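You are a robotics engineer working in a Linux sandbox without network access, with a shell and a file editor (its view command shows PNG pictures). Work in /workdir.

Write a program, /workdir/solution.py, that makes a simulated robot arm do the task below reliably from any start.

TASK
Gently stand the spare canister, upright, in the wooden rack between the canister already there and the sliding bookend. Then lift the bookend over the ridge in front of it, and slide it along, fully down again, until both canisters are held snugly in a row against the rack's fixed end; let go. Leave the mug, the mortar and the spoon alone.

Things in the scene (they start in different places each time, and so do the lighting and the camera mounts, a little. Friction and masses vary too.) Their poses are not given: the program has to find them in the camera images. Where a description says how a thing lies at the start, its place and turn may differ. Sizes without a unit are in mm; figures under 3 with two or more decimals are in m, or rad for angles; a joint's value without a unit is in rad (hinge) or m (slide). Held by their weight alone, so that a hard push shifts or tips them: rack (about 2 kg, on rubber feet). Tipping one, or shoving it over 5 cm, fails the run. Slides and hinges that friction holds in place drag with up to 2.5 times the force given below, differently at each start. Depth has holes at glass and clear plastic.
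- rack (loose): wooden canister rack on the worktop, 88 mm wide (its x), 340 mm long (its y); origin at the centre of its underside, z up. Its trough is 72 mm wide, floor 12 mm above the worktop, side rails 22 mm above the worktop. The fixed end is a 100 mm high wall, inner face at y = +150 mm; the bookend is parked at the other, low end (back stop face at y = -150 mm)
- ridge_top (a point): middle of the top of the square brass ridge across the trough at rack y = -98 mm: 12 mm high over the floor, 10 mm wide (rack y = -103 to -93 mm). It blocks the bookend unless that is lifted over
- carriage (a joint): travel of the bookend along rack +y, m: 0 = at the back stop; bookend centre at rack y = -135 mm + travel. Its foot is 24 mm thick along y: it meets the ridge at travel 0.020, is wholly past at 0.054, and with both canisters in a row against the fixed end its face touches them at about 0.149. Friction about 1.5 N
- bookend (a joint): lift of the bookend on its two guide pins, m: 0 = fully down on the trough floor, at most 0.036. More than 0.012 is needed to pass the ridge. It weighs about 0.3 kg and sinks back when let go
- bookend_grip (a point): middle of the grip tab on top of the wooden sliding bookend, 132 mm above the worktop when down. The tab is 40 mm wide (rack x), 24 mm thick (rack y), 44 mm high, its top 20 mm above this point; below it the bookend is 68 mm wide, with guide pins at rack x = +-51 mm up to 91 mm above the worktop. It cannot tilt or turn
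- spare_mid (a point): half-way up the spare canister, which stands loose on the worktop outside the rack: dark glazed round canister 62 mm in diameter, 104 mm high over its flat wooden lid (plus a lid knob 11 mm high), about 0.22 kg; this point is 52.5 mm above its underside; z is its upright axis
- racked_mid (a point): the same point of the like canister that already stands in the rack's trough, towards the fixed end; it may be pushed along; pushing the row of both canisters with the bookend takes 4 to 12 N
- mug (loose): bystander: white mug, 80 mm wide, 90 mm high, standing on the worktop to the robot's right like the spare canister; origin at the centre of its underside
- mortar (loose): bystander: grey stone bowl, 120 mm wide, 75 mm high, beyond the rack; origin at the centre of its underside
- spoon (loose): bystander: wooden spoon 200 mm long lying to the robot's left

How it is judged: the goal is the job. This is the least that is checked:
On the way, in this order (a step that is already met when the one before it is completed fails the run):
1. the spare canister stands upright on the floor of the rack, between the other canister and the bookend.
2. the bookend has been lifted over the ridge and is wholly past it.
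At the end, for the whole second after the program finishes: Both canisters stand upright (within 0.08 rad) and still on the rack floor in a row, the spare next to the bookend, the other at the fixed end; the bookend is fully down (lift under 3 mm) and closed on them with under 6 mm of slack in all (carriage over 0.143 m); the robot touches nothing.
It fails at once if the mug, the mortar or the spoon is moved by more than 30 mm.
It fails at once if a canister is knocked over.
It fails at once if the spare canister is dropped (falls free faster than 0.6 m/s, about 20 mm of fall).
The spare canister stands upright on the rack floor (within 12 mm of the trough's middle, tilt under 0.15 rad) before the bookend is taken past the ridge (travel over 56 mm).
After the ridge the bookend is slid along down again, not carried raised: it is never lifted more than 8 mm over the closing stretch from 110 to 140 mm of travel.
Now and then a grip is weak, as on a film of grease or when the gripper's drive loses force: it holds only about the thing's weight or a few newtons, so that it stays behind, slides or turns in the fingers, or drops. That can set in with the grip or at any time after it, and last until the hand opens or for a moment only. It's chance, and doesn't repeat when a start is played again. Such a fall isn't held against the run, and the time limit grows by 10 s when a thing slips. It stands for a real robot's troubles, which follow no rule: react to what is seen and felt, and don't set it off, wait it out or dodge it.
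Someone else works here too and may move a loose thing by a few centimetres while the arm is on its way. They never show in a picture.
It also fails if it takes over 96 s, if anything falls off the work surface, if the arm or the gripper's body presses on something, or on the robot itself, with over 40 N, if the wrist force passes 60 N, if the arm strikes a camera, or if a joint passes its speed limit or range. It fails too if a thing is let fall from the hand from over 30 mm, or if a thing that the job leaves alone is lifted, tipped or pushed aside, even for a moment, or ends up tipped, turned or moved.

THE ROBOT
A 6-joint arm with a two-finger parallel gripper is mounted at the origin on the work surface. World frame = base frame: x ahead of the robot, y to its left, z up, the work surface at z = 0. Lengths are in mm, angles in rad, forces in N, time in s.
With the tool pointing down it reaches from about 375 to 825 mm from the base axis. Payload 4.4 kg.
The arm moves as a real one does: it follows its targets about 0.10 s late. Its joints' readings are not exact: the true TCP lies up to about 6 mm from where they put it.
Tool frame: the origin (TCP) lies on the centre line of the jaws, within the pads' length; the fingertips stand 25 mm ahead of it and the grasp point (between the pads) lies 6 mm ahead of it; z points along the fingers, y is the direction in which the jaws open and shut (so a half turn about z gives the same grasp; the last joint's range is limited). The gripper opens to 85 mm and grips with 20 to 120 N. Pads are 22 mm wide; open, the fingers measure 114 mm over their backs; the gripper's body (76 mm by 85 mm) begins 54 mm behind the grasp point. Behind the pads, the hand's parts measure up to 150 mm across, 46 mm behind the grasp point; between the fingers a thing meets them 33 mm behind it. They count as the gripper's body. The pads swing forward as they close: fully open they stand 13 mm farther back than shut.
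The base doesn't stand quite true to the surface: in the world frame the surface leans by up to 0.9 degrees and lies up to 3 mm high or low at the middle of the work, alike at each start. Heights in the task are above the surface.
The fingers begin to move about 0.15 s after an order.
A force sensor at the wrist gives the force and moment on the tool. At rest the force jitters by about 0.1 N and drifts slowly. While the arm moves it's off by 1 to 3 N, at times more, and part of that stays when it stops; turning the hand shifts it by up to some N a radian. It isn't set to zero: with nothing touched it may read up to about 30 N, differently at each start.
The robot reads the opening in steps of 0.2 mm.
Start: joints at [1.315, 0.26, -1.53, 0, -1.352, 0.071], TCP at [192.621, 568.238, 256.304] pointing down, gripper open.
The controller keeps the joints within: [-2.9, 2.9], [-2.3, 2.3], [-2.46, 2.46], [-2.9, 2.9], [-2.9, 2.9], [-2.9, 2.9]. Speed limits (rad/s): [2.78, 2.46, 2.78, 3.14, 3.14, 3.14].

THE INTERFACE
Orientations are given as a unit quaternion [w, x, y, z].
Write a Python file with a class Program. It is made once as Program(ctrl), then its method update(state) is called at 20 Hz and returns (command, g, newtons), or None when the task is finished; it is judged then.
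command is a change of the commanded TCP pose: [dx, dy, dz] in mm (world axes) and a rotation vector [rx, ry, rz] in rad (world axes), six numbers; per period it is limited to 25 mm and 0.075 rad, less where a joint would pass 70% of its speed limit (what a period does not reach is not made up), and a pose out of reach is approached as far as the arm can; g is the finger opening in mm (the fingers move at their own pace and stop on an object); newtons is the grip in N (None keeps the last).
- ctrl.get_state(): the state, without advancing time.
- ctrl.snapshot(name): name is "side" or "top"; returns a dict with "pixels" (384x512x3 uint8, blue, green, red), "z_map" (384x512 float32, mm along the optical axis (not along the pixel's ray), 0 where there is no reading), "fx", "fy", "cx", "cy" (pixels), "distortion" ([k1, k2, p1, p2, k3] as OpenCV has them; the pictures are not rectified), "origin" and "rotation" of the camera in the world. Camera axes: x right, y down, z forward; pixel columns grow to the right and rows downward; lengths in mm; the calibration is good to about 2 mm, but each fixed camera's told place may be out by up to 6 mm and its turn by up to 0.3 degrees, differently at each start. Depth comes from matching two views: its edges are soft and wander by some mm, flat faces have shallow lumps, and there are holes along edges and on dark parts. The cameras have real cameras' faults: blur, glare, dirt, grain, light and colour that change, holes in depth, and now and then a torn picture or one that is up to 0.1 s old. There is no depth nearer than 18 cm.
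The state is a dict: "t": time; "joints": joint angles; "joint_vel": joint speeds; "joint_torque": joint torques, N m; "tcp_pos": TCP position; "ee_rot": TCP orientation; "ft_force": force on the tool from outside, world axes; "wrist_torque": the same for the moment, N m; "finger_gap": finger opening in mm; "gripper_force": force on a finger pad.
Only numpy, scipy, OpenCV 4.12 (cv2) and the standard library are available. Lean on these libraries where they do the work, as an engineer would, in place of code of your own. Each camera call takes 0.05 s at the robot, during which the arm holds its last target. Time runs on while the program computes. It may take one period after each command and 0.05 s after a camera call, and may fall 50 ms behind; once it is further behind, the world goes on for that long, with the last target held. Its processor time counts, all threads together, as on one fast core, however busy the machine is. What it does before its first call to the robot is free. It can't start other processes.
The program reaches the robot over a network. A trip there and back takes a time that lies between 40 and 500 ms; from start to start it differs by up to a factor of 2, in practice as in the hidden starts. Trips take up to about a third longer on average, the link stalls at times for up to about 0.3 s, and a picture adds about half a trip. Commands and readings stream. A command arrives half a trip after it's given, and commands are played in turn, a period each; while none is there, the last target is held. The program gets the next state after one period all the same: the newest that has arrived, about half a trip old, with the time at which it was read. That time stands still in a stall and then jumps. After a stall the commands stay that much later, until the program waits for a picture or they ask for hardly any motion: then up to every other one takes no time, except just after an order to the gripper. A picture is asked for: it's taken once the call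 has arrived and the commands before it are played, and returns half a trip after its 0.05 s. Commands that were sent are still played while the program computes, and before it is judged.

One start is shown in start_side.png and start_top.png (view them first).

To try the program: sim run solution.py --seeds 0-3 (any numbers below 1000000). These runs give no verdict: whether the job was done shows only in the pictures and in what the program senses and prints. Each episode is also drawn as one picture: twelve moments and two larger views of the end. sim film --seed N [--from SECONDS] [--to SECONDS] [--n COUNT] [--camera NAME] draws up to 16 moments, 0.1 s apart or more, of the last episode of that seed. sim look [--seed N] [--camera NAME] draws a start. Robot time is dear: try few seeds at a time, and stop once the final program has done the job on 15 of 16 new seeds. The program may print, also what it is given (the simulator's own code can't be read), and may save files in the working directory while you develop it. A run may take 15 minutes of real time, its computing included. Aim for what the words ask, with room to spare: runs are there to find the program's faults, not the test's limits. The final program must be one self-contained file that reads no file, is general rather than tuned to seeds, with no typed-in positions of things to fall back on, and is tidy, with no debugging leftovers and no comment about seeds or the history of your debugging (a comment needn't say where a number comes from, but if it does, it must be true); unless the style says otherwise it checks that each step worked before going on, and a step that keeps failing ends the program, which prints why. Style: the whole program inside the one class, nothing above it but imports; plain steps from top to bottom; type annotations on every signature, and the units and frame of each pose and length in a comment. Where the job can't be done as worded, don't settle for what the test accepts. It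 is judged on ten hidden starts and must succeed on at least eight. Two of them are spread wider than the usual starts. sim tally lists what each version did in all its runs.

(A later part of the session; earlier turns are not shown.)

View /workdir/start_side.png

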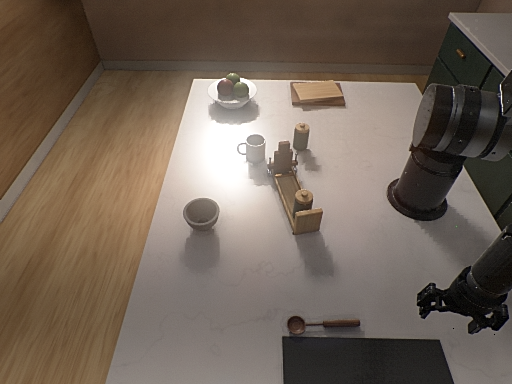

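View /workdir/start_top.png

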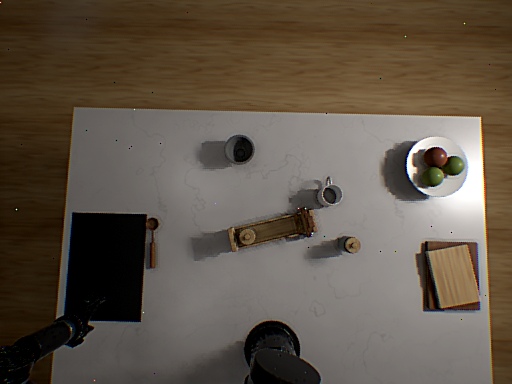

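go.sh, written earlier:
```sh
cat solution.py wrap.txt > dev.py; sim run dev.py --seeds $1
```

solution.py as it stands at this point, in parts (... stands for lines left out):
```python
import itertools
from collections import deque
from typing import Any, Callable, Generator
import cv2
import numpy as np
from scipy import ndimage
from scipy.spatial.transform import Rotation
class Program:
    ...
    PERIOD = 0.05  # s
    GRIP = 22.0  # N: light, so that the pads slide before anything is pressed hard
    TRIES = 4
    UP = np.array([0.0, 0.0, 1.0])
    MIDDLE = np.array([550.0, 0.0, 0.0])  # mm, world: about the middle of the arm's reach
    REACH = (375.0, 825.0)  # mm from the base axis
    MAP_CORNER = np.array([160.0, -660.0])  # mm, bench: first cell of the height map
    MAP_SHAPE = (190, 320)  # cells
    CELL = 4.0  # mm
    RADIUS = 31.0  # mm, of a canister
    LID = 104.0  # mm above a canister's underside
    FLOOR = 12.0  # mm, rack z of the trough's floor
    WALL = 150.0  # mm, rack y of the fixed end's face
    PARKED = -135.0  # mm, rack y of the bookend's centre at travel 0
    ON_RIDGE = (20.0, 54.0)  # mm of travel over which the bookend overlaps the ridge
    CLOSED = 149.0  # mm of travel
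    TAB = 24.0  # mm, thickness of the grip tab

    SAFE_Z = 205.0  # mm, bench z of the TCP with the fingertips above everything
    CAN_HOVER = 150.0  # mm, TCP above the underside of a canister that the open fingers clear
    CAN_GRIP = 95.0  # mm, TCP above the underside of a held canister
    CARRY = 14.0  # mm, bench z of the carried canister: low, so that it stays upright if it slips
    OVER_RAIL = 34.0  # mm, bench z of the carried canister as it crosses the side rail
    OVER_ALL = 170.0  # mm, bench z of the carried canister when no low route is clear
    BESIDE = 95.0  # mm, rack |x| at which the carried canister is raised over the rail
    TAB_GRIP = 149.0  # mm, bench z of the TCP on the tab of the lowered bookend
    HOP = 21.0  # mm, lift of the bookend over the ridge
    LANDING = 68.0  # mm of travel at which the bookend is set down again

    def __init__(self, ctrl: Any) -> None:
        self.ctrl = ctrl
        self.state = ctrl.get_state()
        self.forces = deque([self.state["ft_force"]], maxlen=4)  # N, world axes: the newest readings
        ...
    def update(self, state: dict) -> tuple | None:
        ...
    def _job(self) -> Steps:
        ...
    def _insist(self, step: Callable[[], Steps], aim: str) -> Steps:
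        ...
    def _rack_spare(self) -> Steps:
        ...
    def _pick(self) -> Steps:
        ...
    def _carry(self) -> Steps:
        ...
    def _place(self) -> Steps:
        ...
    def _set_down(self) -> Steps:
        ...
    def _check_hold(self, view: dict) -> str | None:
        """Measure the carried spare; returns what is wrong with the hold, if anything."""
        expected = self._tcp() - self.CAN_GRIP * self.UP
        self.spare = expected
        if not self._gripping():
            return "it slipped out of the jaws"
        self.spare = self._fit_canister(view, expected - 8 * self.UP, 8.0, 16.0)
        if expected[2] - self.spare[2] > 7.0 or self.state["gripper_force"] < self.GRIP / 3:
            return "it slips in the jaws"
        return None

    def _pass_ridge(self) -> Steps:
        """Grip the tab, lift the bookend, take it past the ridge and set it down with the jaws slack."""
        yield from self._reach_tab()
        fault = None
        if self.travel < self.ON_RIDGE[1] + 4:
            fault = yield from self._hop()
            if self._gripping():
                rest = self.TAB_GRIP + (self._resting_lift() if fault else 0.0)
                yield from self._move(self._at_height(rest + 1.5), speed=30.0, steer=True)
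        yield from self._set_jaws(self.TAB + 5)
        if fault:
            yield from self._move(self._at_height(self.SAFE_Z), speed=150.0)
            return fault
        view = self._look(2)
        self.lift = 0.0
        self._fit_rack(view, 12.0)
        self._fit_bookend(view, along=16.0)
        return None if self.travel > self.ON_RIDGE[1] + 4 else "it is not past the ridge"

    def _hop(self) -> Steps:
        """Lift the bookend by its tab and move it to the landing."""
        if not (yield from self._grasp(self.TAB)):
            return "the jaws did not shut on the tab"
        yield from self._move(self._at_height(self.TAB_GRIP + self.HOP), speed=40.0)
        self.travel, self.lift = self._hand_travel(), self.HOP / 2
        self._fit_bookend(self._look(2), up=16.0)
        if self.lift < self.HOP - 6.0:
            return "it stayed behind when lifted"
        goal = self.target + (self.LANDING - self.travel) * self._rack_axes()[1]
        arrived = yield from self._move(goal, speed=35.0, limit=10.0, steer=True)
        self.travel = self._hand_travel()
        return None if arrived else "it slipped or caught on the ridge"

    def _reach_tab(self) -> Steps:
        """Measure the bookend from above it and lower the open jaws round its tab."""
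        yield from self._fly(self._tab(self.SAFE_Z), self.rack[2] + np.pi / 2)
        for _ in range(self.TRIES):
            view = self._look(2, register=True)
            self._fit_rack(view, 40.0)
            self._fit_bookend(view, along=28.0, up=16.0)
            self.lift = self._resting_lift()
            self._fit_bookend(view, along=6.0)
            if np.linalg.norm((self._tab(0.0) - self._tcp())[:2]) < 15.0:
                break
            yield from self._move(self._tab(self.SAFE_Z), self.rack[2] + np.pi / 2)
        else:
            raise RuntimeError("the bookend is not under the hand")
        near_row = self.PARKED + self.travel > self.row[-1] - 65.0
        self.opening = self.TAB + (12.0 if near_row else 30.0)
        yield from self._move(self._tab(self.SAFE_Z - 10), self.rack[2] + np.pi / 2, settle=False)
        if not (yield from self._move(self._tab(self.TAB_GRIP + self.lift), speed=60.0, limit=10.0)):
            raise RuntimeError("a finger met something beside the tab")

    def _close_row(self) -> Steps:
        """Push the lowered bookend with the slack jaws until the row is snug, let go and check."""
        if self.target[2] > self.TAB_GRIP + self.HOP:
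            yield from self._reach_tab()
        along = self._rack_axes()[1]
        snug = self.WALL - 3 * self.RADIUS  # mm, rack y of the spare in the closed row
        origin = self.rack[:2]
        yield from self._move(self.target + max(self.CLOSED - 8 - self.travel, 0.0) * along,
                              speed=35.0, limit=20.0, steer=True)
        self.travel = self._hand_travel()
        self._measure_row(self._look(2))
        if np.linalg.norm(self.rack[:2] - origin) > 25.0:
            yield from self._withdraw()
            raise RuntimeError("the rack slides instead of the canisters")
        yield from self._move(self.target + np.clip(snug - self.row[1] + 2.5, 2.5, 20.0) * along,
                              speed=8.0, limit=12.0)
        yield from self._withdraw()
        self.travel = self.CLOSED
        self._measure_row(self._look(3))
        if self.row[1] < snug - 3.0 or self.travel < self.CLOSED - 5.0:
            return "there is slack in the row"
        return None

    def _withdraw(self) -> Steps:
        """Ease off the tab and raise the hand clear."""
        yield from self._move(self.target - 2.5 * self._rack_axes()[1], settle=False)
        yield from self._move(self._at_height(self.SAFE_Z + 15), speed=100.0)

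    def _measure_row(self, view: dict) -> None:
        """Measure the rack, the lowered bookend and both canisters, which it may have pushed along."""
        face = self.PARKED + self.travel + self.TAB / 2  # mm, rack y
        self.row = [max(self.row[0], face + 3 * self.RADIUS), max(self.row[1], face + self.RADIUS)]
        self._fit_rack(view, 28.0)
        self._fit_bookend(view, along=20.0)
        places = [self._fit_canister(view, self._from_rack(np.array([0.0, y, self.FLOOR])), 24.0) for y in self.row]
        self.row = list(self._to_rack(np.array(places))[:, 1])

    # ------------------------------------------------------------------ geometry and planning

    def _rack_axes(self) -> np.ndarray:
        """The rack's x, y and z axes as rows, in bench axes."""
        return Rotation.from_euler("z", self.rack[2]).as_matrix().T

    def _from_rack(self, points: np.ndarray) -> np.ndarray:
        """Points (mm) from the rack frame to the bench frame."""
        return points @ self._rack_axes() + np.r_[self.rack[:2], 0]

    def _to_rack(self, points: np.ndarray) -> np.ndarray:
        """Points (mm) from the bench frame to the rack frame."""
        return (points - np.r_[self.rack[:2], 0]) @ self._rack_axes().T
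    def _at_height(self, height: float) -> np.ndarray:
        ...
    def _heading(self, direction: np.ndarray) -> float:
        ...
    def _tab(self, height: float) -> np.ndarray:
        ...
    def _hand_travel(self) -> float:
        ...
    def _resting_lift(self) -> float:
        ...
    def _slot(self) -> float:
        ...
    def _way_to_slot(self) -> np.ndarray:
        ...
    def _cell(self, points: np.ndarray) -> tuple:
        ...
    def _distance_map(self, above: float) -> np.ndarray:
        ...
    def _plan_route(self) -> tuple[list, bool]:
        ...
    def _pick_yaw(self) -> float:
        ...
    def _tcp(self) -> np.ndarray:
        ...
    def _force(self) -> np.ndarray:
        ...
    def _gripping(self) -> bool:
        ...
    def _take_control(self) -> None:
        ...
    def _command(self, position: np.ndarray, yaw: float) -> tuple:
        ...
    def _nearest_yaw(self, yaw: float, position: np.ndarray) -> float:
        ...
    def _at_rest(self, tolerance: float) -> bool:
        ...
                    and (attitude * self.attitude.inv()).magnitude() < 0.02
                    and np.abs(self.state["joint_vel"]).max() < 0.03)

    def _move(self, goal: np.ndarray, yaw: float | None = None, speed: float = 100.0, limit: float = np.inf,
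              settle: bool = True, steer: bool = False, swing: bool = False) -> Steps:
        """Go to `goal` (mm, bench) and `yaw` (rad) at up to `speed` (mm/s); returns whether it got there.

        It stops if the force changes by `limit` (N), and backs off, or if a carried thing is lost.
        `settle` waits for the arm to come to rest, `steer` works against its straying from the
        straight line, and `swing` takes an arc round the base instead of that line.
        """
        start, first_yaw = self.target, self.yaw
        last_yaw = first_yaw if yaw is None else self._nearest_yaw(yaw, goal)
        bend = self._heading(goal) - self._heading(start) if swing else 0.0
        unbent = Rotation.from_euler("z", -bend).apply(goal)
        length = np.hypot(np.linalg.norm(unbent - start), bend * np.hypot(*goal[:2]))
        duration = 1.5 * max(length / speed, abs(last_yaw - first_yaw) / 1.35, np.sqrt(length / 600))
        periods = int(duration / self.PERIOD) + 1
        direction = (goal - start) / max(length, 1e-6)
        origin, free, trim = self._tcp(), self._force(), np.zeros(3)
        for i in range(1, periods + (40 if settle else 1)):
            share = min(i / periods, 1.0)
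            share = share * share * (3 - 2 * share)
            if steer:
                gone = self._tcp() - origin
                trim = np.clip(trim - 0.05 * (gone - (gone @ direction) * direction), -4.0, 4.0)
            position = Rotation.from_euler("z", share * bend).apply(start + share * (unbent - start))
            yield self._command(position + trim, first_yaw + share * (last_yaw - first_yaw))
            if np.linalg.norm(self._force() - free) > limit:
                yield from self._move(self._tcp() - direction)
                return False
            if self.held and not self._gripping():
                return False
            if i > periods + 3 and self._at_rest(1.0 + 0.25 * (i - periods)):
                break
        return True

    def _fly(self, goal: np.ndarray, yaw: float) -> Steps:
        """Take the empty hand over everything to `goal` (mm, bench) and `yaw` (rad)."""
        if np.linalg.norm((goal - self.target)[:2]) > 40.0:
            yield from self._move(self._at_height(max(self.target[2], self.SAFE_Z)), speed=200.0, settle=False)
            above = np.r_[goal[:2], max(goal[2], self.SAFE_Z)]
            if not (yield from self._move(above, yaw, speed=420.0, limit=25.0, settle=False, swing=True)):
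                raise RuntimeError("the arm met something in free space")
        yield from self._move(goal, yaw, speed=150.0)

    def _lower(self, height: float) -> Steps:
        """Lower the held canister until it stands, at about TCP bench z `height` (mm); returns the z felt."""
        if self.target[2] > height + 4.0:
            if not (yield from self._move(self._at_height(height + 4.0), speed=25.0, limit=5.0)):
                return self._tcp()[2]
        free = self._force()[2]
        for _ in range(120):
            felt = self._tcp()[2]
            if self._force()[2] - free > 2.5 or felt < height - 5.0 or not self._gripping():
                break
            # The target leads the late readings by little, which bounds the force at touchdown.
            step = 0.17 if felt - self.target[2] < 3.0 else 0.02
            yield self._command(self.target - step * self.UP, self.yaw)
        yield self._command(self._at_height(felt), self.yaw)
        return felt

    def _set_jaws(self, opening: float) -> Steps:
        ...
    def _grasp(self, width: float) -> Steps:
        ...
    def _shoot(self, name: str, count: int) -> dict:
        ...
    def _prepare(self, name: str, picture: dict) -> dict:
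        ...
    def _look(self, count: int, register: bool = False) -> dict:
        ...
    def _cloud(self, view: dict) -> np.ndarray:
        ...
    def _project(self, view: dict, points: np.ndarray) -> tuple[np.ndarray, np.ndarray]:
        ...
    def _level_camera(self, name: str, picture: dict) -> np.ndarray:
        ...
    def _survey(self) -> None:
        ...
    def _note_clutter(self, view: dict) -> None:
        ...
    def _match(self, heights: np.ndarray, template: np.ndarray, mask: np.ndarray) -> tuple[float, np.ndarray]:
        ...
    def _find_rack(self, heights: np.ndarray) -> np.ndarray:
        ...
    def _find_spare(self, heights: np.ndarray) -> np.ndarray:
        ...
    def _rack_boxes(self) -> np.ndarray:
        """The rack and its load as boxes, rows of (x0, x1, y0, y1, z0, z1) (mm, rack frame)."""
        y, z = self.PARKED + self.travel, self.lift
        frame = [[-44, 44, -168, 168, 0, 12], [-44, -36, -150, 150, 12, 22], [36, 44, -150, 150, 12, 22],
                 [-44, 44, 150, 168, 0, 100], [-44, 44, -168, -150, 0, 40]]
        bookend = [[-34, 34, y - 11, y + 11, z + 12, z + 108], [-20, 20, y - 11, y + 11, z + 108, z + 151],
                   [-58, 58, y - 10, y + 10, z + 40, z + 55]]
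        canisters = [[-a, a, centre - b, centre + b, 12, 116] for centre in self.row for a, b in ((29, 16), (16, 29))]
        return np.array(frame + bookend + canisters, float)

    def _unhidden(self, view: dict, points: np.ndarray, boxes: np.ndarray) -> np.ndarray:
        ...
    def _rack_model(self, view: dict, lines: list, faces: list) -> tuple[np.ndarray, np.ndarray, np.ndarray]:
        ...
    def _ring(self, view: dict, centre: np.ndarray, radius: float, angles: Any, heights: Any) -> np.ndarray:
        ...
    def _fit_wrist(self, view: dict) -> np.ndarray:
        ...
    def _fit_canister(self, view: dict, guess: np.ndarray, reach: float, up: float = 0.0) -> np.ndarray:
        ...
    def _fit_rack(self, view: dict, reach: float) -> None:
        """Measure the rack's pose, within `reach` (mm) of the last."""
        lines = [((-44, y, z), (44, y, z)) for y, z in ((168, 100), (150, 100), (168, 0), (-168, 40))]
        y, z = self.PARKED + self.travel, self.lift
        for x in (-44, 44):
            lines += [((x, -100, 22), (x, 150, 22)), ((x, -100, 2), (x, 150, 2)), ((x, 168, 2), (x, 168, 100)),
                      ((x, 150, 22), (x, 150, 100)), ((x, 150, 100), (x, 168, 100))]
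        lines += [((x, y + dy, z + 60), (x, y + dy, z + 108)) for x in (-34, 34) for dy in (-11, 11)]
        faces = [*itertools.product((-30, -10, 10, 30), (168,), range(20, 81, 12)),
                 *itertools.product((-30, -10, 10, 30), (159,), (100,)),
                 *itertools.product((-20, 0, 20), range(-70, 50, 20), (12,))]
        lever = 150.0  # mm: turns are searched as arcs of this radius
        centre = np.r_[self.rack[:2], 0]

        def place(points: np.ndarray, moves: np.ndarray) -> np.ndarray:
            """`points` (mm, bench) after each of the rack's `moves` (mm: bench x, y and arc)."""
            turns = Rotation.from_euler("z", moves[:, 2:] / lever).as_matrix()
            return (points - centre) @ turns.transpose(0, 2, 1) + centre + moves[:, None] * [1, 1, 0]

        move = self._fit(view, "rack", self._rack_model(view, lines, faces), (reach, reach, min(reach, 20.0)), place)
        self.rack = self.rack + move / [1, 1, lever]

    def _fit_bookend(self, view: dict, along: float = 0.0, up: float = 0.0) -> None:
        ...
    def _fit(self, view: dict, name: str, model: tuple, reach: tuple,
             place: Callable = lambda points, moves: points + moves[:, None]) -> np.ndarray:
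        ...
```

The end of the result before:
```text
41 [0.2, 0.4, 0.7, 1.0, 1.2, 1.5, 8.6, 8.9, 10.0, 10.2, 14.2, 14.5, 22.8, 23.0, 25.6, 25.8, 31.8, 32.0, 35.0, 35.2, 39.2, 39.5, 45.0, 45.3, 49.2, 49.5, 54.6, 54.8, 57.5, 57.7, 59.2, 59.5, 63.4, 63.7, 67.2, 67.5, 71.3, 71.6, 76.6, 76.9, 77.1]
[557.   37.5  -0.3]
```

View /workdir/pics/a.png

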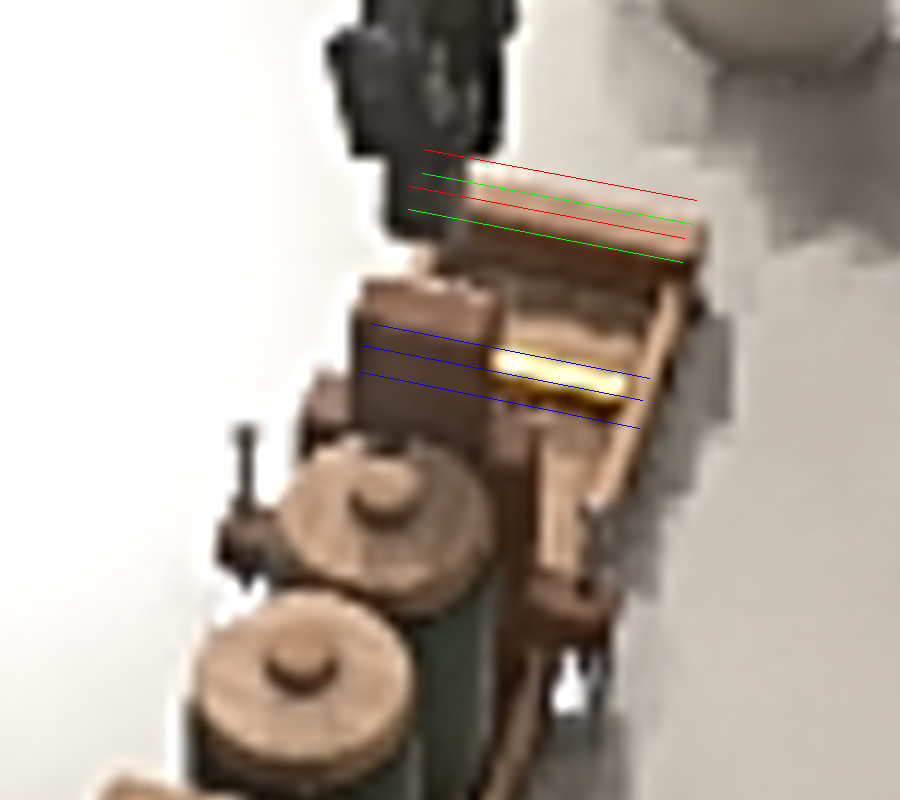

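```bash
cd /workdir; python3 - <<'E'
s=open('solution.py').read()
def rep(a,b):
    global s
    assert s.count(a)==1,(s.count(a),a); s=s.replace(a,b)
def between(a,b,new):
    global s
    i=s.index(a);j=s.index(b,i);s=s[:i]+new+s[j:]
rep("[-44, 44, -168, -150, 0, 40]","[-44, 44, -168, -150, 0, 32]")
rep("(168, 0), (-168, 40))]","(168, 0), (-168, 32), (-150, 32))]")
rep("((x, -100, 22), (x, 150, 22)), ((x, -100, 2), (x, 150, 2))","((x, -150, 22), (x, 150, 22)), ((x, -150, 2), (x, 150, 2))")
between("    def _pass_ridge","    def _reach_tab",'''    def _pass_ridge(self) -> Steps:
        """Take the bookend past the ridge and leave it fully down, its tab between the slack jaws."""
        yield from self._reach_tab()
        fault = (yield from self._hop()) if self.travel < self.ON_RIDGE[1] + 6 else None
        if self._gripping():
            sink = max(self.lift - self._resting_lift() - 1.0, 0.0)
            yield from self._move(self._at_height(self._tcp()[2] - sink), speed=25.0, limit=8.0)
        yield from self._set_jaws(self.TAB + 5)
        if fault:
            yield from self._move(self._at_height(self.SAFE_Z), speed=150.0)
            return fault
        yield from self._move(self._at_height(self.TAB_GRIP), speed=40.0, limit=10.0)
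        view = self._look(2)
        self.lift = 0.0
        self._fit_rack(view, 12.0)
        self._fit_bookend(view, along=16.0)
        return None if self.travel > self.ON_RIDGE[1] + 2 else "it is not past the ridge"

    def _hop(self) -> Steps:
        """Lift the bookend by its tab and move it over the ridge, seeing before each stage that it is up."""
        if not (yield from self._grasp(self.TAB)):
            return "the jaws did not shut on the tab"
        start, start_travel = np.r_[self._tcp()[:2], self.TAB_GRIP + self.HOP], self._hand_travel()
        yield from self._move(start, speed=30.0, steer=True)
        for travel in (max(self.ON_RIDGE[0] + 12, start_travel), self.LANDING):
            view = self._look(2)
            self._fit_rack(view, 16.0)
            self.travel, self.lift = self._hand_travel(), self.HOP / 2
            self._fit_bookend(view, up=16.0)
            if not self._gripping() or self.lift < self.HOP - 7.0:
                return "it slips in the jaws"
            goal = start + (travel - start_travel) * self._rack_axes()[1]
            arrived = yield from self._move(goal, speed=35.0, limit=8.0, steer=True)
            self.travel = self._hand_travel()
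            if not arrived:
                return "it slipped out or caught on the ridge"
        return None

''')
between("    def _close_row","    # ------------------------------------------------------------------ geometry",'''    def _close_row(self) -> Steps:
        """Push the lowered bookend with the slack jaws until the row is snug, let go and check.

        The rack slides under little more force than the row does, so the end is found by sight.
        """
        if self.target[2] > self.TAB_GRIP + self.HOP:
            yield from self._reach_tab()
        along, origin = self._rack_axes()[1], self.rack[:2]
        yield from self._move(self.target + max(self.CLOSED - 10 - self.travel, 3.0) * along,
                              speed=35.0, limit=18.0, steer=True)
        self.travel = self._hand_travel()
        self._measure_row(self._look(2))
        if np.linalg.norm(self.rack[:2] - origin) > 25.0:
            yield from self._withdraw()
            raise RuntimeError("the rack slides instead of the canisters")
        by_hand = self._hand_travel() - (self.state["finger_gap"] - self.TAB) / 2
        slack = np.median([self.CLOSED - by_hand, self.CLOSED - self.travel, self._slack()[1]])  # mm
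        yield from self._move(self.target + np.clip(slack + 2.5, 2.5, 25.0) * along, speed=12.0, limit=14.0)
        yield from self._withdraw()
        self.travel = self.CLOSED
        self._measure_row(self._look(3))
        if np.median([self.CLOSED - self.travel, *self._slack()]) > 3.0 or self.travel < self.CLOSED - 5.0:
            return "there is slack in the row"
        return None

    def _withdraw(self) -> Steps:
        """Ease off the tab and raise the hand clear."""
        yield from self._set_jaws(max(self.opening, self.TAB + 10))
        yield from self._move(self.target - 2.0 * self._rack_axes()[1], settle=False)
        yield from self._move(self._at_height(self.SAFE_Z + 15), speed=100.0)

    def _measure_row(self, view: dict) -> None:
        """Measure the rack, the lowered bookend and both canisters, which it may have pushed along."""
        face = self.PARKED + self.travel + self.TAB / 2  # mm, rack y
        self.row = [max(self.row[0], face + 3 * self.RADIUS), max(self.row[1], face + self.RADIUS)]
        self._fit_rack(view, 28.0)
        self._fit_bookend(view, along=20.0)
        places = [self._fit_canister(view, self._from_rack(np.array([0.0, y, self.FLOOR])), 24.0) for y in self.row]
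        self.row = list(self._to_rack(np.array(places))[:, 1])

    def _slack(self) -> np.ndarray:
        """How far (mm) each canister stands short of its place in the closed row."""
        return self.WALL - self.RADIUS * np.array([1.0, 3.0]) - self.row

''')
rep("It stops if the force changes by `limit` (N), and backs off, or if a carried thing is lost.","It stops if a carried thing is lost, and backs off if `limit` (N) resists it.")
rep("origin, free, trim = self._tcp(), self._force(), np.zeros(3)","free, trim = self._force(), np.zeros(3)")
rep('''                gone = self._tcp() - origin
                trim = np.clip(trim - 0.05 * (gone - (gone @ direction) * direction), -4.0, 4.0)''','''                error = goal - self._tcp()
                trim = np.clip(trim + 0.04 * (error - (error @ direction) * direction), -3.0, 3.0)''')
rep('''            if np.linalg.norm(self._force() - free) > limit:
''','''            load = free - self._force()
            if load @ direction > limit or np.linalg.norm(load) > limit + 12.0:
''')
rep("limit=25.0, settle=False, swing","limit=15.0, settle=False, swing")
rep("step = 0.17 if felt - self.target[2] < 3.0 else 0.02","step = 0.13 if felt - self.target[2] < 2.5 else 0.02")
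rep("range(120)","range(160)")
rep("HOP = 21.0","HOP = 22.0")
rep("CARRY = 14.0","CARRY = 16.0")
rep("expected[2] - self.spare[2] > 7.0","expected[2] - self.spare[2] > 8.5")
open('solution.py','w').write(s)
E
sh go.sh 2-5; for k in 49553 50857 48514 49391; do echo == $k; grep -v "move True" logs/$k.txt; done
```

```text
seed 2: ran (79.52 s, 4.82 s of it while the program computed)
  peaks (forces smoothed over 0.04 s; joint_speed as a share of its limit): {'wrist_N': 16.4, 'joint_speed': 0.42}; upsets: ['spare was moved 19 mm at 6.3 s']
  printed:
    Failed to close the bookend on the canisters: there is slack in the row.
    Failed to close the bookend on the canisters: there is slack in the row.
    Failed to close the bookend on the canisters: there is slack in the row.
    Failed to close the bookend on the canisters: there is slack in the row.
    Stopped: could not close the bookend on the canisters in 4 tries.
    log 49553
seed 3: ran (54.89 s, 3.06 s of it while the program computed)
  peaks (forces smoothed over 0.04 s; joint_speed as a share of its limit): {'wrist_N': 41.26, 'joint_speed': 0.42}; upsets: ['spare was moved 25 mm at 5.2 s']
  printed:
    Done: the bookend is closed on both canisters.
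    log 50857
seed 4: ran (69.68 s, 3.53 s of it while the program computed)
  peaks (forces smoothed over 0.04 s; joint_speed as a share of its limit): {'wrist_N': 19.52, 'joint_speed': 0.48}
  printed:
    Failed to close the bookend on the canisters: there is slack in the row.
    Done: the bookend is closed on both canisters.
    log 48514
seed 5: ran (59.8 s, 2.63 s of it while the program computed)
  peaks (forces smoothed over 0.04 s; joint_speed as a share of its limit): {'wrist_N': 21.83, 'joint_speed': 0.42}
  printed:
    Done: the bookend is closed on both canisters.
    log 49391
seed 2 drawn, picture: /workdir/pics/film_13_2.png
seed 3 drawn, picture: /workdir/pics/film_13_3.png
seed 4 drawn, picture: /workdir/pics/film_13_4.png
seed 5 drawn, picture: /workdir/pics/film_13_5.png
4 run
== 49553
1.6 rack [552.  170.5 -13.3] [17.  10.8]
1.6 bookend 18.5 0.0 tcp [-442.4  438.6  254.5] [18.6 12.2]
1.6 can [578.8 272.2  12. ] inrack [  2.7 105.2  12. ] tcp-can jaw/perp/z [-387.6  295.4  242.5] [15.6 10.1]
1.6 can [ 646.5 -256.     0. ] inrack [ 190.  -393.4    0. ] tcp-can jaw/perp/z [-455.3  823.7  254.5] [18.1 12. ]
8.3 wrist [ 9.5 18.5  0. ] [20.3 15.8]
8.3 can [ 653.5 -282.     0. ] inrack [ 207.7 -396.9    0. ] tcp-can jaw/perp/z [-26.3  -9.5 149.9] [16.8 11.7]
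9.9 wrist [ 0.  -2.5  0. ] [20.5 14.8]
9.9 can [ 654.  -279.5    0. ] inrack [ 208.2 -396.8    0. ] tcp-can jaw/perp/z [  3.5  -0.5 151.3] [17.5 11.8]
9.9 rack [542.  155.  -13.3] [17.1 10.6]
12.6 jaws 61.2 22.6 dF [ 0.7  0.8 14.1]
14.1 can [ 654.2 -279.9   17.1] inrack [ 209.1 -397.5   17.1] tcp-can jaw/perp/z [-0.5 -0.  95.5] [16.1 11.1]
22.5 wrist [-2.  -4.5  0. ] [16.3 12.6]
22.5 rack [544.  158.5 -13.1] [16.8 10.6]
22.5 can [641.2 159.   37.2] inrack [94.6 22.5 37.2] tcp-can jaw/perp/z [ 0.1 -2.5 94.5] [19.3 13.1]
25.3 wrist [1.  1.5 0. ] [19.7 13.7]
25.3 rack [544.5 157.  -13.1] [14.   9.6]
25.3 can [547.2 176.6  34.1] inrack [-1.8 19.7 34.1] tcp-can jaw/perp/z [ 0.1  1.6 95.5] [18.4 12.2]
29.2 lower 107.6 106.5 [550.3 180.8 106.5] err [-0.1  0.2 -0.1] dF [0.5 0.4 7.2]
29.8 jaws 84.8 0.0 dF [-0.5 -0.4 -5. ]
31.6 rack [544.5 157.  -13.1] [14.4  9.9]
31.6 can [548.7 178.6  12.5] inrack [-0.7 22.  12.5] tcp-can jaw/perp/z [  1.3   3.2 160.2] [16.2 10.7]
34.9 wrist [1. 3. 0.] [22.1 15.6]
34.9 rack [542.5 154.5 -13.1] [16.8 10.5]
34.9 bookend 17.5 -1.5 tcp [  1.4  21.8 206. ] [18.5 12. ]
34.9 bookend 17.5 0.0 tcp [  1.4  21.8 206. ] [18.4 11.9]
37.6 jaws 23.6 26.8 dF [-0.7  0.4  6.9]
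39.5 rack [542.5 155.  -12.9] [17.1 10.7]
39.5 bookend 17.1 24.0 tcp [  0.4  17.1 171.5] [16.3 12.3]
41.1 rack [542.5 155.  -13.1] [16.9 10.8]
41.1 bookend 32.1 22.5 tcp [  0.3  32.1 171.1] [16.3 11.8]
44.8 jaws 29.0 0.0 dF [-1.8 -0.6  1.6]
45.6 rack [543.  157.5 -12.5] [16.5 10.1]
45.6 bookend 59.9 0.0 tcp [ -0.4  65.  149. ] [14.8  9.6]
49.9 rack [544.  158.  -12.3] [16.6 10.3]
49.9 bookend 141.8 0.0 tcp [ -0.7 143.6 149.1] [14.9 11.1]
49.9 can [567.4 261.6  12. ] inrack [  0.7 106.2  12. ] tcp-can jaw/perp/z [ 97.6  -0.1 137.1] [17.5 10.9]
49.9 can [552.2 200.6  12. ] inrack [-1.1 43.3 12. ] tcp-can jaw/perp/z [ 34.7   0.9 137.1] [16.  10.8]
51.9 jaws 33.3 0.0 dF [ 0.2  0.7 -0.1]
54.1 rack [542.5 158.  -13.3] [16.9 10.3]
54.1 bookend 144.5 0.0 tcp [  0.8 152.6 221.2] [17.8 11.3]
54.1 can [570.3 270.3  12. ] inrack [  1.3 115.7  12. ] tcp-can jaw/perp/z [ 98.1  -0.8 209.2] [18.1 11.7]
54.1 can [554.1 210.   12. ] inrack [-0.7 53.2 12. ] tcp-can jaw/perp/z [ 35.6   1.3 209.2] [17.1 11.1]
55.5 wrist [-0.5 -1.5  0. ] [21.1 14.6]
55.5 rack [544.  159.5 -13.1] [16.6 10.3]
55.5 bookend 145.0 1.5 tcp [ -2.  141.6 204.4] [17.7 11.1]
55.5 bookend 145.5 0.0 tcp [ -2.  141.6 204.4] [17.7 11.2]
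58.4 rack [544.  159.5 -12.5] [16.9 10.3]
58.4 bookend 152.6 0.0 tcp [ -0.1 149.3 149. ] [14.5 10.8]
58.4 can [570.5 272.3  12. ] inrack [  1.4 115.9  12. ] tcp-can jaw/perp/z [101.6  -0.5 137. ] [17.1 11.2]
58.4 can [554.6 211.8  12. ] inrack [-1.  53.3 12. ] tcp-can jaw/perp/z [ 39.1   1.3 137. ] [17.2 11.1]
59.6 jaws 36.0 0.0 dF [0.2 0.  0.2]
61.9 rack [543.5 160.  -12.9] [16.7 10.3]
61.9 bookend 143.5 0.0 tcp [  1.1 152.8 221.3] [17.6 11.4]
61.9 can [570.6 272.5  12. ] inrack [  1.3 115.7  12. ] tcp-can jaw/perp/z [ 97.9   0.2 209.3] [18.2 11.7]
61.9 can [554.7 212.6  12. ] inrack [-0.8 53.7 12. ] tcp-can jaw/perp/z [ 35.9   2.  209.3] [16.8 11. ]
63.3 wrist [-0.5  0.   0. ] [20.9 14.3]
63.3 rack [544.5 159.5 -12.7] [16.5 10.3]
63.3 bookend 144.5 -3.5 tcp [ -1.8 142.6 204.2] [17.5 11.1]
63.3 bookend 144.5 0.0 tcp [ -1.8 142.6 204.2] [17.  10.8]
66.2 rack [545.  159.5 -12.5] [16.6 10.3]
66.2 bookend 156.1 0.0 tcp [ -0.4 148.  149.3] [14.6 10. ]
66.2 can [571.3 272.3  12. ] inrack [  1.2 115.8  12. ] tcp-can jaw/perp/z [102.9  -1.2 137.3] [16.8 11.1]
66.2 can [554.8 210.3  12. ] inrack [-1.4 51.7 12. ] tcp-can jaw/perp/z [ 38.8   1.2 137.3] [16.6 11.1]
67.7 jaws 36.0 0.3 dF [ 0.1 -0.2 -0. ]
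70.0 rack [544.5 159.  -12.7] [16.6 10.2]
70.0 bookend 145.0 0.0 tcp [  0.4 154.2 221.2] [17.9 11.3]
70.0 can [571.2 272.1  12. ] inrack [  1.1 116.2  12. ] tcp-can jaw/perp/z [ 96.9  -0.8 209.2] [18.2 11.7]
70.0 can [555.5 211.6  12. ] inrack [-0.8 53.7 12. ] tcp-can jaw/perp/z [ 34.5   1.2 209.2] [17.2 11.2]
71.4 wrist [ 0. -1.  0.] [21.1 14.6]
71.4 rack [544.5 160.5 -12.5] [16.6 10.2]
71.4 bookend 143.5 1.0 tcp [ -0.5 142.3 204.7] [17.4 11. ]
71.4 bookend 143.5 0.0 tcp [ -0.5 142.3 204.7] [17.4 11.1]
74.3 rack [545.  160.  -12.3] [16.9 10.3]
74.3 bookend 155.6 0.0 tcp [ -0.5 147.5 149.2] [14.9 10. ]
74.3 can [570.8 272.5  12. ] inrack [  1.2 115.4  12. ] tcp-can jaw/perp/z [103.   -1.3 137.2] [17.1 11. ]
74.3 can [555.5 212.   12. ] inrack [-0.9 53.  12. ] tcp-can jaw/perp/z [ 40.6   0.5 137.2] [17.  10.9]
75.6 jaws 36.0 0.0 dF [ 0.  -0.   0.1]
77.9 rack [544.  161.  -13.1] [16.5 10.3]
77.9 bookend 144.0 0.0 tcp [  1.  151.  221.2] [17.3 11.4]
77.9 can [571.5 272.9  12. ] inrack [  1.4 115.2  12. ] tcp-can jaw/perp/z [ 99.2  -1.4 209.2] [18.1 11.7]
77.9 can [554.9 212.5  12. ] inrack [-1.  52.7 12. ] tcp-can jaw/perp/z [ 36.6   1.6 209.2] [17.  11.1]
== 50857
1.5 rack [441.  149.    2.1] [17.2 11. ]
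1.5 bookend 8.5 0.0 tcp [-235.6  561.4  255.4] [18.1 12.1]
1.5 can [431.6 240.4  12. ] inrack [-5.9 91.7 12. ] tcp-can jaw/perp/z [-241.9  325.9  243.4] [17.7 11.1]
1.5 can [ 553. -196.    0.] inrack [  99.1 -348.9    0. ] tcp-can jaw/perp/z [-363.3  762.3  255.4] [18.8 12.3]
7.8 wrist [0. 4. 0.] [24.7 18.7]
7.8 can [ 539.5 -177.5    0. ] inrack [  86.4 -325.9    0. ] tcp-can jaw/perp/z [ 15.   15.8 150. ] [19.1 13.1]
9.3 wrist [1. 2. 0.] [24.9 18.7]
9.3 can [ 539. -179.    0.] inrack [  86.9 -325.5    0. ] tcp-can jaw/perp/z [ -1.8   0.1 150.3] [18.6 12.8]
9.3 rack [440.  143.    2.1] [17.7 11.4]
12.1 jaws 61.2 21.8 dF [ 0.1 -0.5 17.8]
13.6 can [ 538.2 -184.7   15.8] inrack [  86.  -331.2   15.8] tcp-can jaw/perp/z [-5.6 -0.5 97. ] [16.5 11.7]
21.6 wrist [-1.  -1.5  0. ] [22.5 16. ]
21.6 rack [443.  145.    3.1] [17.9 11.5]
21.6 can [535.2 155.6  33.9] inrack [92.6  5.6 33.9] tcp-can jaw/perp/z [-0.5  1.  95.5] [20.3 13.9]
24.4 wrist [ 1.  -0.5  0. ] [21.3 14.8]
24.4 rack [439.5 145.    1.9] [14.8 10.2]
24.4 can [439.6 156.6  33.8] inrack [ 0.5 11.6 33.8] tcp-can jaw/perp/z [ 2.4 -1.1 96. ] [18.1 11.7]
27.9 lower 108.0 108.4 [440.4 153.5 108.4] err [ 0.5  0.7 -0. ] dF [-0.9 -0.2  4.8]
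28.4 jaws 84.8 0.0 dF [ 1.3 -0.2 -2.6]
30.1 rack [440.  144.5   1.9] [15.5 10.6]
30.1 can [439.7 154.7  14. ] inrack [ 0.  10.2 14. ] tcp-can jaw/perp/z [  0.9  -0.8 158.5] [17.  11.1]
33.4 wrist [0.  0.5 0. ] [20.1 13.6]
33.4 rack [440.  144.    2.1] [17.5 11.1]
33.4 bookend 8.5 -0.5 tcp [ -0.4   9.4 205.6] [18.4 12.1]
33.4 bookend 8.5 0.0 tcp [ -0.4   9.4 205.6] [18.4 12.1]
36.0 jaws 23.6 26.3 dF [-0.2  0.1  9.2]
37.9 rack [441.  145.5   2.1] [17.1 10.6]
37.9 bookend 7.0 24.5 tcp [ -0.5   7.  171.4] [16.6 11.8]
39.8 rack [441.  144.5   2.3] [17.5 11.2]
39.8 bookend 31.6 25.5 tcp [ -1.6  31.6 171.5] [15.2 11.3]
43.5 move False [443.7  77.9 150.2] -87.9 err [ 0.3  0.  -1.1] dF [-0.8  2.4 44.5] gap 23.6
43.8 jaws 28.1 0.0 dF [ 0.7  0.3 -9.9]
44.3 move False [443.5  77.9 149.6] -87.9 err [-1.3 -0.2 -1.7] dF [  1.3   1.  -31.6] gap 29.0
44.8 rack [443.5 145.    1.8] [17.1 10.4]
44.8 bookend 66.2 0.0 tcp [ -2.2  68.4 149.6] [14.1  9.2]
48.7 rack [443.5 144.5   1.9] [17.1 10.5]
48.7 bookend 151.9 0.0 tcp [ -1.9 141.5 149.3] [14.1  9.9]
48.7 can [435.2 249.8  12. ] inrack [ -4.7 105.6  12. ] tcp-can jaw/perp/z [ 99.1   2.4 137.3] [17.6 11.4]
48.7 can [442.3 188.9  12. ] inrack [ 0.3 44.4 12. ] tcp-can jaw/perp/z [ 37.9  -2.4 137.3] [16.3 10.3]
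51.1 jaws 33.3 0.0 dF [ 0.8  0.4 -0.3]
53.3 rack [443.  145.    1.8] [17.2 10.4]
53.3 bookend 149.0 0.0 tcp [ -0.9 151.8 221.1] [16.6 10.7]
53.3 can [434.9 262.4  12. ] inrack [ -4.5 117.6  12. ] tcp-can jaw/perp/z [100.8   3.  209.1] [17.7 11.6]
53.3 can [441.8 200.5  12. ] inrack [ 0.5 55.5 12. ] tcp-can jaw/perp/z [ 38.6  -1.6 209.1] [16.5 10.4]
== 48514
2.2 rack [616.   89.5 -13.7] [16.3 10.3]
2.2 bookend 10.5 0.0 tcp [-527.3  498.9  252.3] [16.   9.6]
2.2 can [641.9 178.6  12. ] inrack [ 4.2 92.7 12. ] tcp-can jaw/perp/z [-452.4  389.1  240.3] [14.9  8.4]
2.2 can [ 499.5 -178.5    0. ] inrack [ -49.9 -287.9    0. ] tcp-can jaw/perp/z [-309.9  746.1  252.3] [14.4  8.8]
8.7 wrist [ 3.  11.5  0. ] [16.9 10.8]
8.7 can [ 496.5 -190.     0. ] inrack [ -49.9 -287.9    0. ] tcp-can jaw/perp/z [ -8.9   7.9 151.1] [14.2  8.6]
10.3 wrist [ 0.5 -1.   0. ] [16.6 10.2]
10.3 can [ 496. -189.    0.] inrack [ -49.9 -287.9    0. ] tcp-can jaw/perp/z [  1.6   0.4 150.8] [13.9  8.8]
10.3 rack [612.5  78.5 -13.7] [16.9 10.7]
13.2 jaws 61.2 21.5 dF [ 0.1 -0.7 19.8]
15.0 can [ 497.3 -193.2   12.6] inrack [ -47.8 -291.2   12.6] tcp-can jaw/perp/z [-4.9  1.3 99.5] [12.6  7.9]
24.0 wrist [-2. -3.  0.] [18.1 11.8]
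24.0 rack [614.  82. -14.] [16.6 10.3]
24.0 can [520.9 110.2  34.4] inrack [-97.1   4.8  34.4] tcp-can jaw/perp/z [-2.1 -2.  95.5] [16.9 11.2]
27.2 wrist [ 0.  -0.5  0. ] [13.  8.]
27.2 rack [615.   83.  -13.5] [13.3  8.8]
27.2 can [617.   94.6  30.4] inrack [-0.7 11.8 30.4] tcp-can jaw/perp/z [-0.6  0.4 99. ] [12.8  6.9]
31.6 lower 111.0 108.6 [617.5  92.5 108.6] err [ 0.3  0.  -0.1] dF [-1.1 -0.   8.1]
32.2 jaws 84.6 0.0 dF [ 1.2 -0.3 -5.6]
34.4 rack [614.5  82.5 -13.9] [13.5  8.9]
34.4 can [616.   90.4  10. ] inrack [-0.4  8.  10. ] tcp-can jaw/perp/z [ -1.6  -3.2 163. ] [13.4  7.2]
38.1 wrist [1.  3.5 0. ] [19.  12.4]
38.1 rack [613.5  79.  -13.9] [15.5  9.4]
38.1 bookend 10.5 -1.0 tcp [  0.4  14.  206.2] [14.2  7.8]
38.1 bookend 10.5 0.0 tcp [  0.4  14.  206.2] [14.1  7.8]
41.0 jaws 23.6 27.6 dF [-0.1 -0.9  7.7]
43.2 rack [614.   79.5 -13.7] [15.6  9.5]
43.2 bookend 9.6 22.5 tcp [ -0.1   9.6 171.7] [12.1  7.8]
45.4 rack [614.   79.5 -13.7] [16.  10.1]
45.4 bookend 31.8 21.5 tcp [ -0.3  31.8 170.6] [10.6  7.2]
49.3 jaws 28.8 0.0 dF [-1.7 -0.8  1.5]
50.4 rack [615.   83.5 -13.3] [15.3  9.3]
50.4 bookend 59.8 0.0 tcp [ -0.6  63.7 148.9] [10.7  5.6]
54.8 rack [615.  83. -14.] [15.5  9. ]
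54.8 bookend 154.2 0.0 tcp [ -0.4 143.2 149. ] [10.6  6.5]
54.8 can [643.2 183.9  12. ] inrack [  2.9 104.7  12. ] tcp-can jaw/perp/z [ 96.5  -3.6 137. ] [16.3  9.8]
54.8 can [622.7 128.7  12. ] inrack [-3.6 46.2 12. ] tcp-can jaw/perp/z [ 38.    3.1 137. ] [12.6  6.7]
56.9 jaws 33.5 0.0 dF [-0.5  2.1 -1.4]
59.7 rack [615.5  83.  -14. ] [15.7  9.1]
59.7 bookend 150.5 0.0 tcp [ -0.6 152.1 221.3] [13.7  7.8]
59.7 can [645.9 194.9  12. ] inrack [  2.3 116.   12. ] tcp-can jaw/perp/z [ 98.9  -3.3 209.3] [17.2 10.6]
59.7 can [625.3 135.3  12. ] inrack [-3.2 53.1 12. ] tcp-can jaw/perp/z [ 36.1   2.4 209.3] [12.9  6.7]
61.3 wrist [-0.5 -1.5  0. ] [15.4  9.3]
61.3 rack [615.5  84.5 -14. ] [15.6  9.1]
61.3 bookend 150.5 4.0 tcp [ -0.4 148.7 203.7] [14.6  8. ]
61.3 bookend 150.5 0.0 tcp [ -0.4 148.7 203.7] [14.5  7.8]
64.5 rack [615.5  84.5 -14.2] [15.3  8.8]
64.5 bookend 168.4 0.0 tcp [  0.1 154.2 149.4] [9.6 5.4]
64.5 can [646.1 197.1  12. ] inrack [  2.  116.7  12. ] tcp-can jaw/perp/z [ 97.5  -2.2 137.4] [16.5 10. ]
64.5 can [625.9 138.5  12. ] inrack [-3.3 54.9 12. ] tcp-can jaw/perp/z [ 35.7   3.2 137.4] [13.1  7. ]
65.4 jaws 36.0 2.2 dF [-0.2 -1.   1. ]
68.1 rack [615.5  85.  -14.2] [15.4  9. ]
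68.1 bookend 151.0 0.0 tcp [  0.5 154.7 221.3] [13.7  7.7]
68.1 can [646.8 197.8  12. ] inrack [  2.6 117.1  12. ] tcp-can jaw/perp/z [ 97.3  -2.4 209.3] [17.2 10.6]
68.1 can [626.  139.2  12. ] inrack [-3.1 55.2 12. ] tcp-can jaw/perp/z [ 35.4   3.6 209.3] [12.9  6.7]
== 49391
2.3 rack [495.   75.5  -7.5] [16.2 10.1]
2.3 bookend 15.5 0.0 tcp [-366.5  583.2  253. ] [18.7 12.1]
2.3 can [502.5 166.6  12. ] inrack [-4.5 91.3 12. ] tcp-can jaw/perp/z [-312.4  401.   241. ] [15.2  8.6]
2.3 can [ 485.5 -214.     0. ] inrack [  28.3 -288.3    0. ] tcp-can jaw/perp/z [-295.5  781.6  253. ] [15.3 10.5]
8.8 wrist [2. 8. 0.] [20.7 14.6]
8.8 can [ 484. -225.    0.] inrack [  29.2 -291.2    0. ] tcp-can jaw/perp/z [ -8.2  -7.7 151.2] [16.3 10.8]
10.5 wrist [ 1.  -0.5  0. ] [21.  14.8]
10.5 can [ 482. -223.    0.] inrack [  28.  -289.8    0. ] tcp-can jaw/perp/z [ -0.9   4.2 151.5] [15.4 10.4]
10.5 rack [492.   68.5  -7.5] [16.2 10. ]
13.3 jaws 61.2 21.5 dF [-1.   0.8 18.7]
15.2 can [ 484.  -224.5   15.6] inrack [  30.2 -291.5   15.6] tcp-can jaw/perp/z [ 0.4 -2.8 96. ] [16.6 11. ]
24.5 wrist [-1.5  2.   0. ] [20.8 15. ]
24.5 rack [493.5  66.5  -7.3] [17.  10.7]
24.5 can [586.4  62.6  35.9] inrack [92.7  7.9 35.9] tcp-can jaw/perp/z [ 0.5  3.6 93.5] [18.5 12.5]
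27.6 wrist [ 0.5 -3.5  0. ] [20.8 14.5]
27.6 rack [490.5  70.5  -8.4] [14.3  9.6]
27.6 can [493.9  80.   37.8] inrack [ 1.9  9.9 37.8] tcp-can jaw/perp/z [ 1.6 -0.8 92. ] [18.2 12.3]
30.2 lower 104.0 107.4 [492.6  78.4 107.4] err [ 0.4  0.6 -0. ] dF [-0.4  0.9  4. ]
30.8 jaws 84.8 0.0 dF [ 0.8 -0.8 -1.8]
32.9 rack [492.5  69.5  -7.7] [14.8  9.9]
32.9 can [491.9  79.2  14. ] inrack [-1.9  9.5 14. ] tcp-can jaw/perp/z [  1.6  -0.2 158.9] [16.7 11.2]
36.5 wrist [1.5 0.5 0. ] [22.2 16. ]
36.5 rack [491.5  69.5  -7.3] [16.7 10.2]
36.5 bookend 15.5 -3.0 tcp [ -0.2  15.6 205.6] [18.8 12.3]
36.5 bookend 16.0 0.0 tcp [ -0.2  15.6 205.6] [18.5 12.2]
39.2 jaws 23.6 27.6 dF [-0.6  2.6  7.6]
41.4 rack [491.5  69.5  -7.3] [16.3  9.8]
41.4 bookend 16.2 19.0 tcp [  0.   16.2 171.1] [17.6 11.7]
43.3 rack [491.5  70.   -7.3] [17.2 10.6]
43.3 bookend 31.8 20.5 tcp [  0.4  31.8 172. ] [17.3 12. ]
47.6 jaws 28.4 0.0 dF [1.3 0.3 0.7]
48.9 rack [493.5  69.5  -6.9] [16.9 10.4]
48.9 bookend 64.9 0.0 tcp [ -2.5  68.1 149.5] [14.9 10.9]
53.2 rack [493.5  70.   -6.7] [16.6 10.1]
53.2 bookend 151.9 0.0 tcp [ -2.  142.  149.8] [13.9  9.8]
53.2 can [504.6 175.6  12. ] inrack [ -1.3 106.2  12. ] tcp-can jaw/perp/z [ 99.1   0.3 137.8] [17.5 11.1]
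53.2 can [500.3 109.   12. ] inrack [ 2.2 39.6 12. ] tcp-can jaw/perp/z [ 32.6  -3.9 137.8] [15.   9.4]
55.5 jaws 33.5 0.0 dF [-0.1  2.6 -3.4]
58.2 rack [494.   70.   -6.9] [16.   9.5]
58.2 bookend 147.5 0.0 tcp [ -3.4 152.  221.1] [14.7  9. ]
58.2 can [505.8 186.6  12. ] inrack [ -2.3 117.2  12. ] tcp-can jaw/perp/z [100.2  -0.4 209.1] [17.3 11.2]
58.2 can [498.4 126.6  12. ] inrack [-2.5 56.7 12. ] tcp-can jaw/perp/z [ 39.7  -0.6 209.1] [15.   9.9]
```

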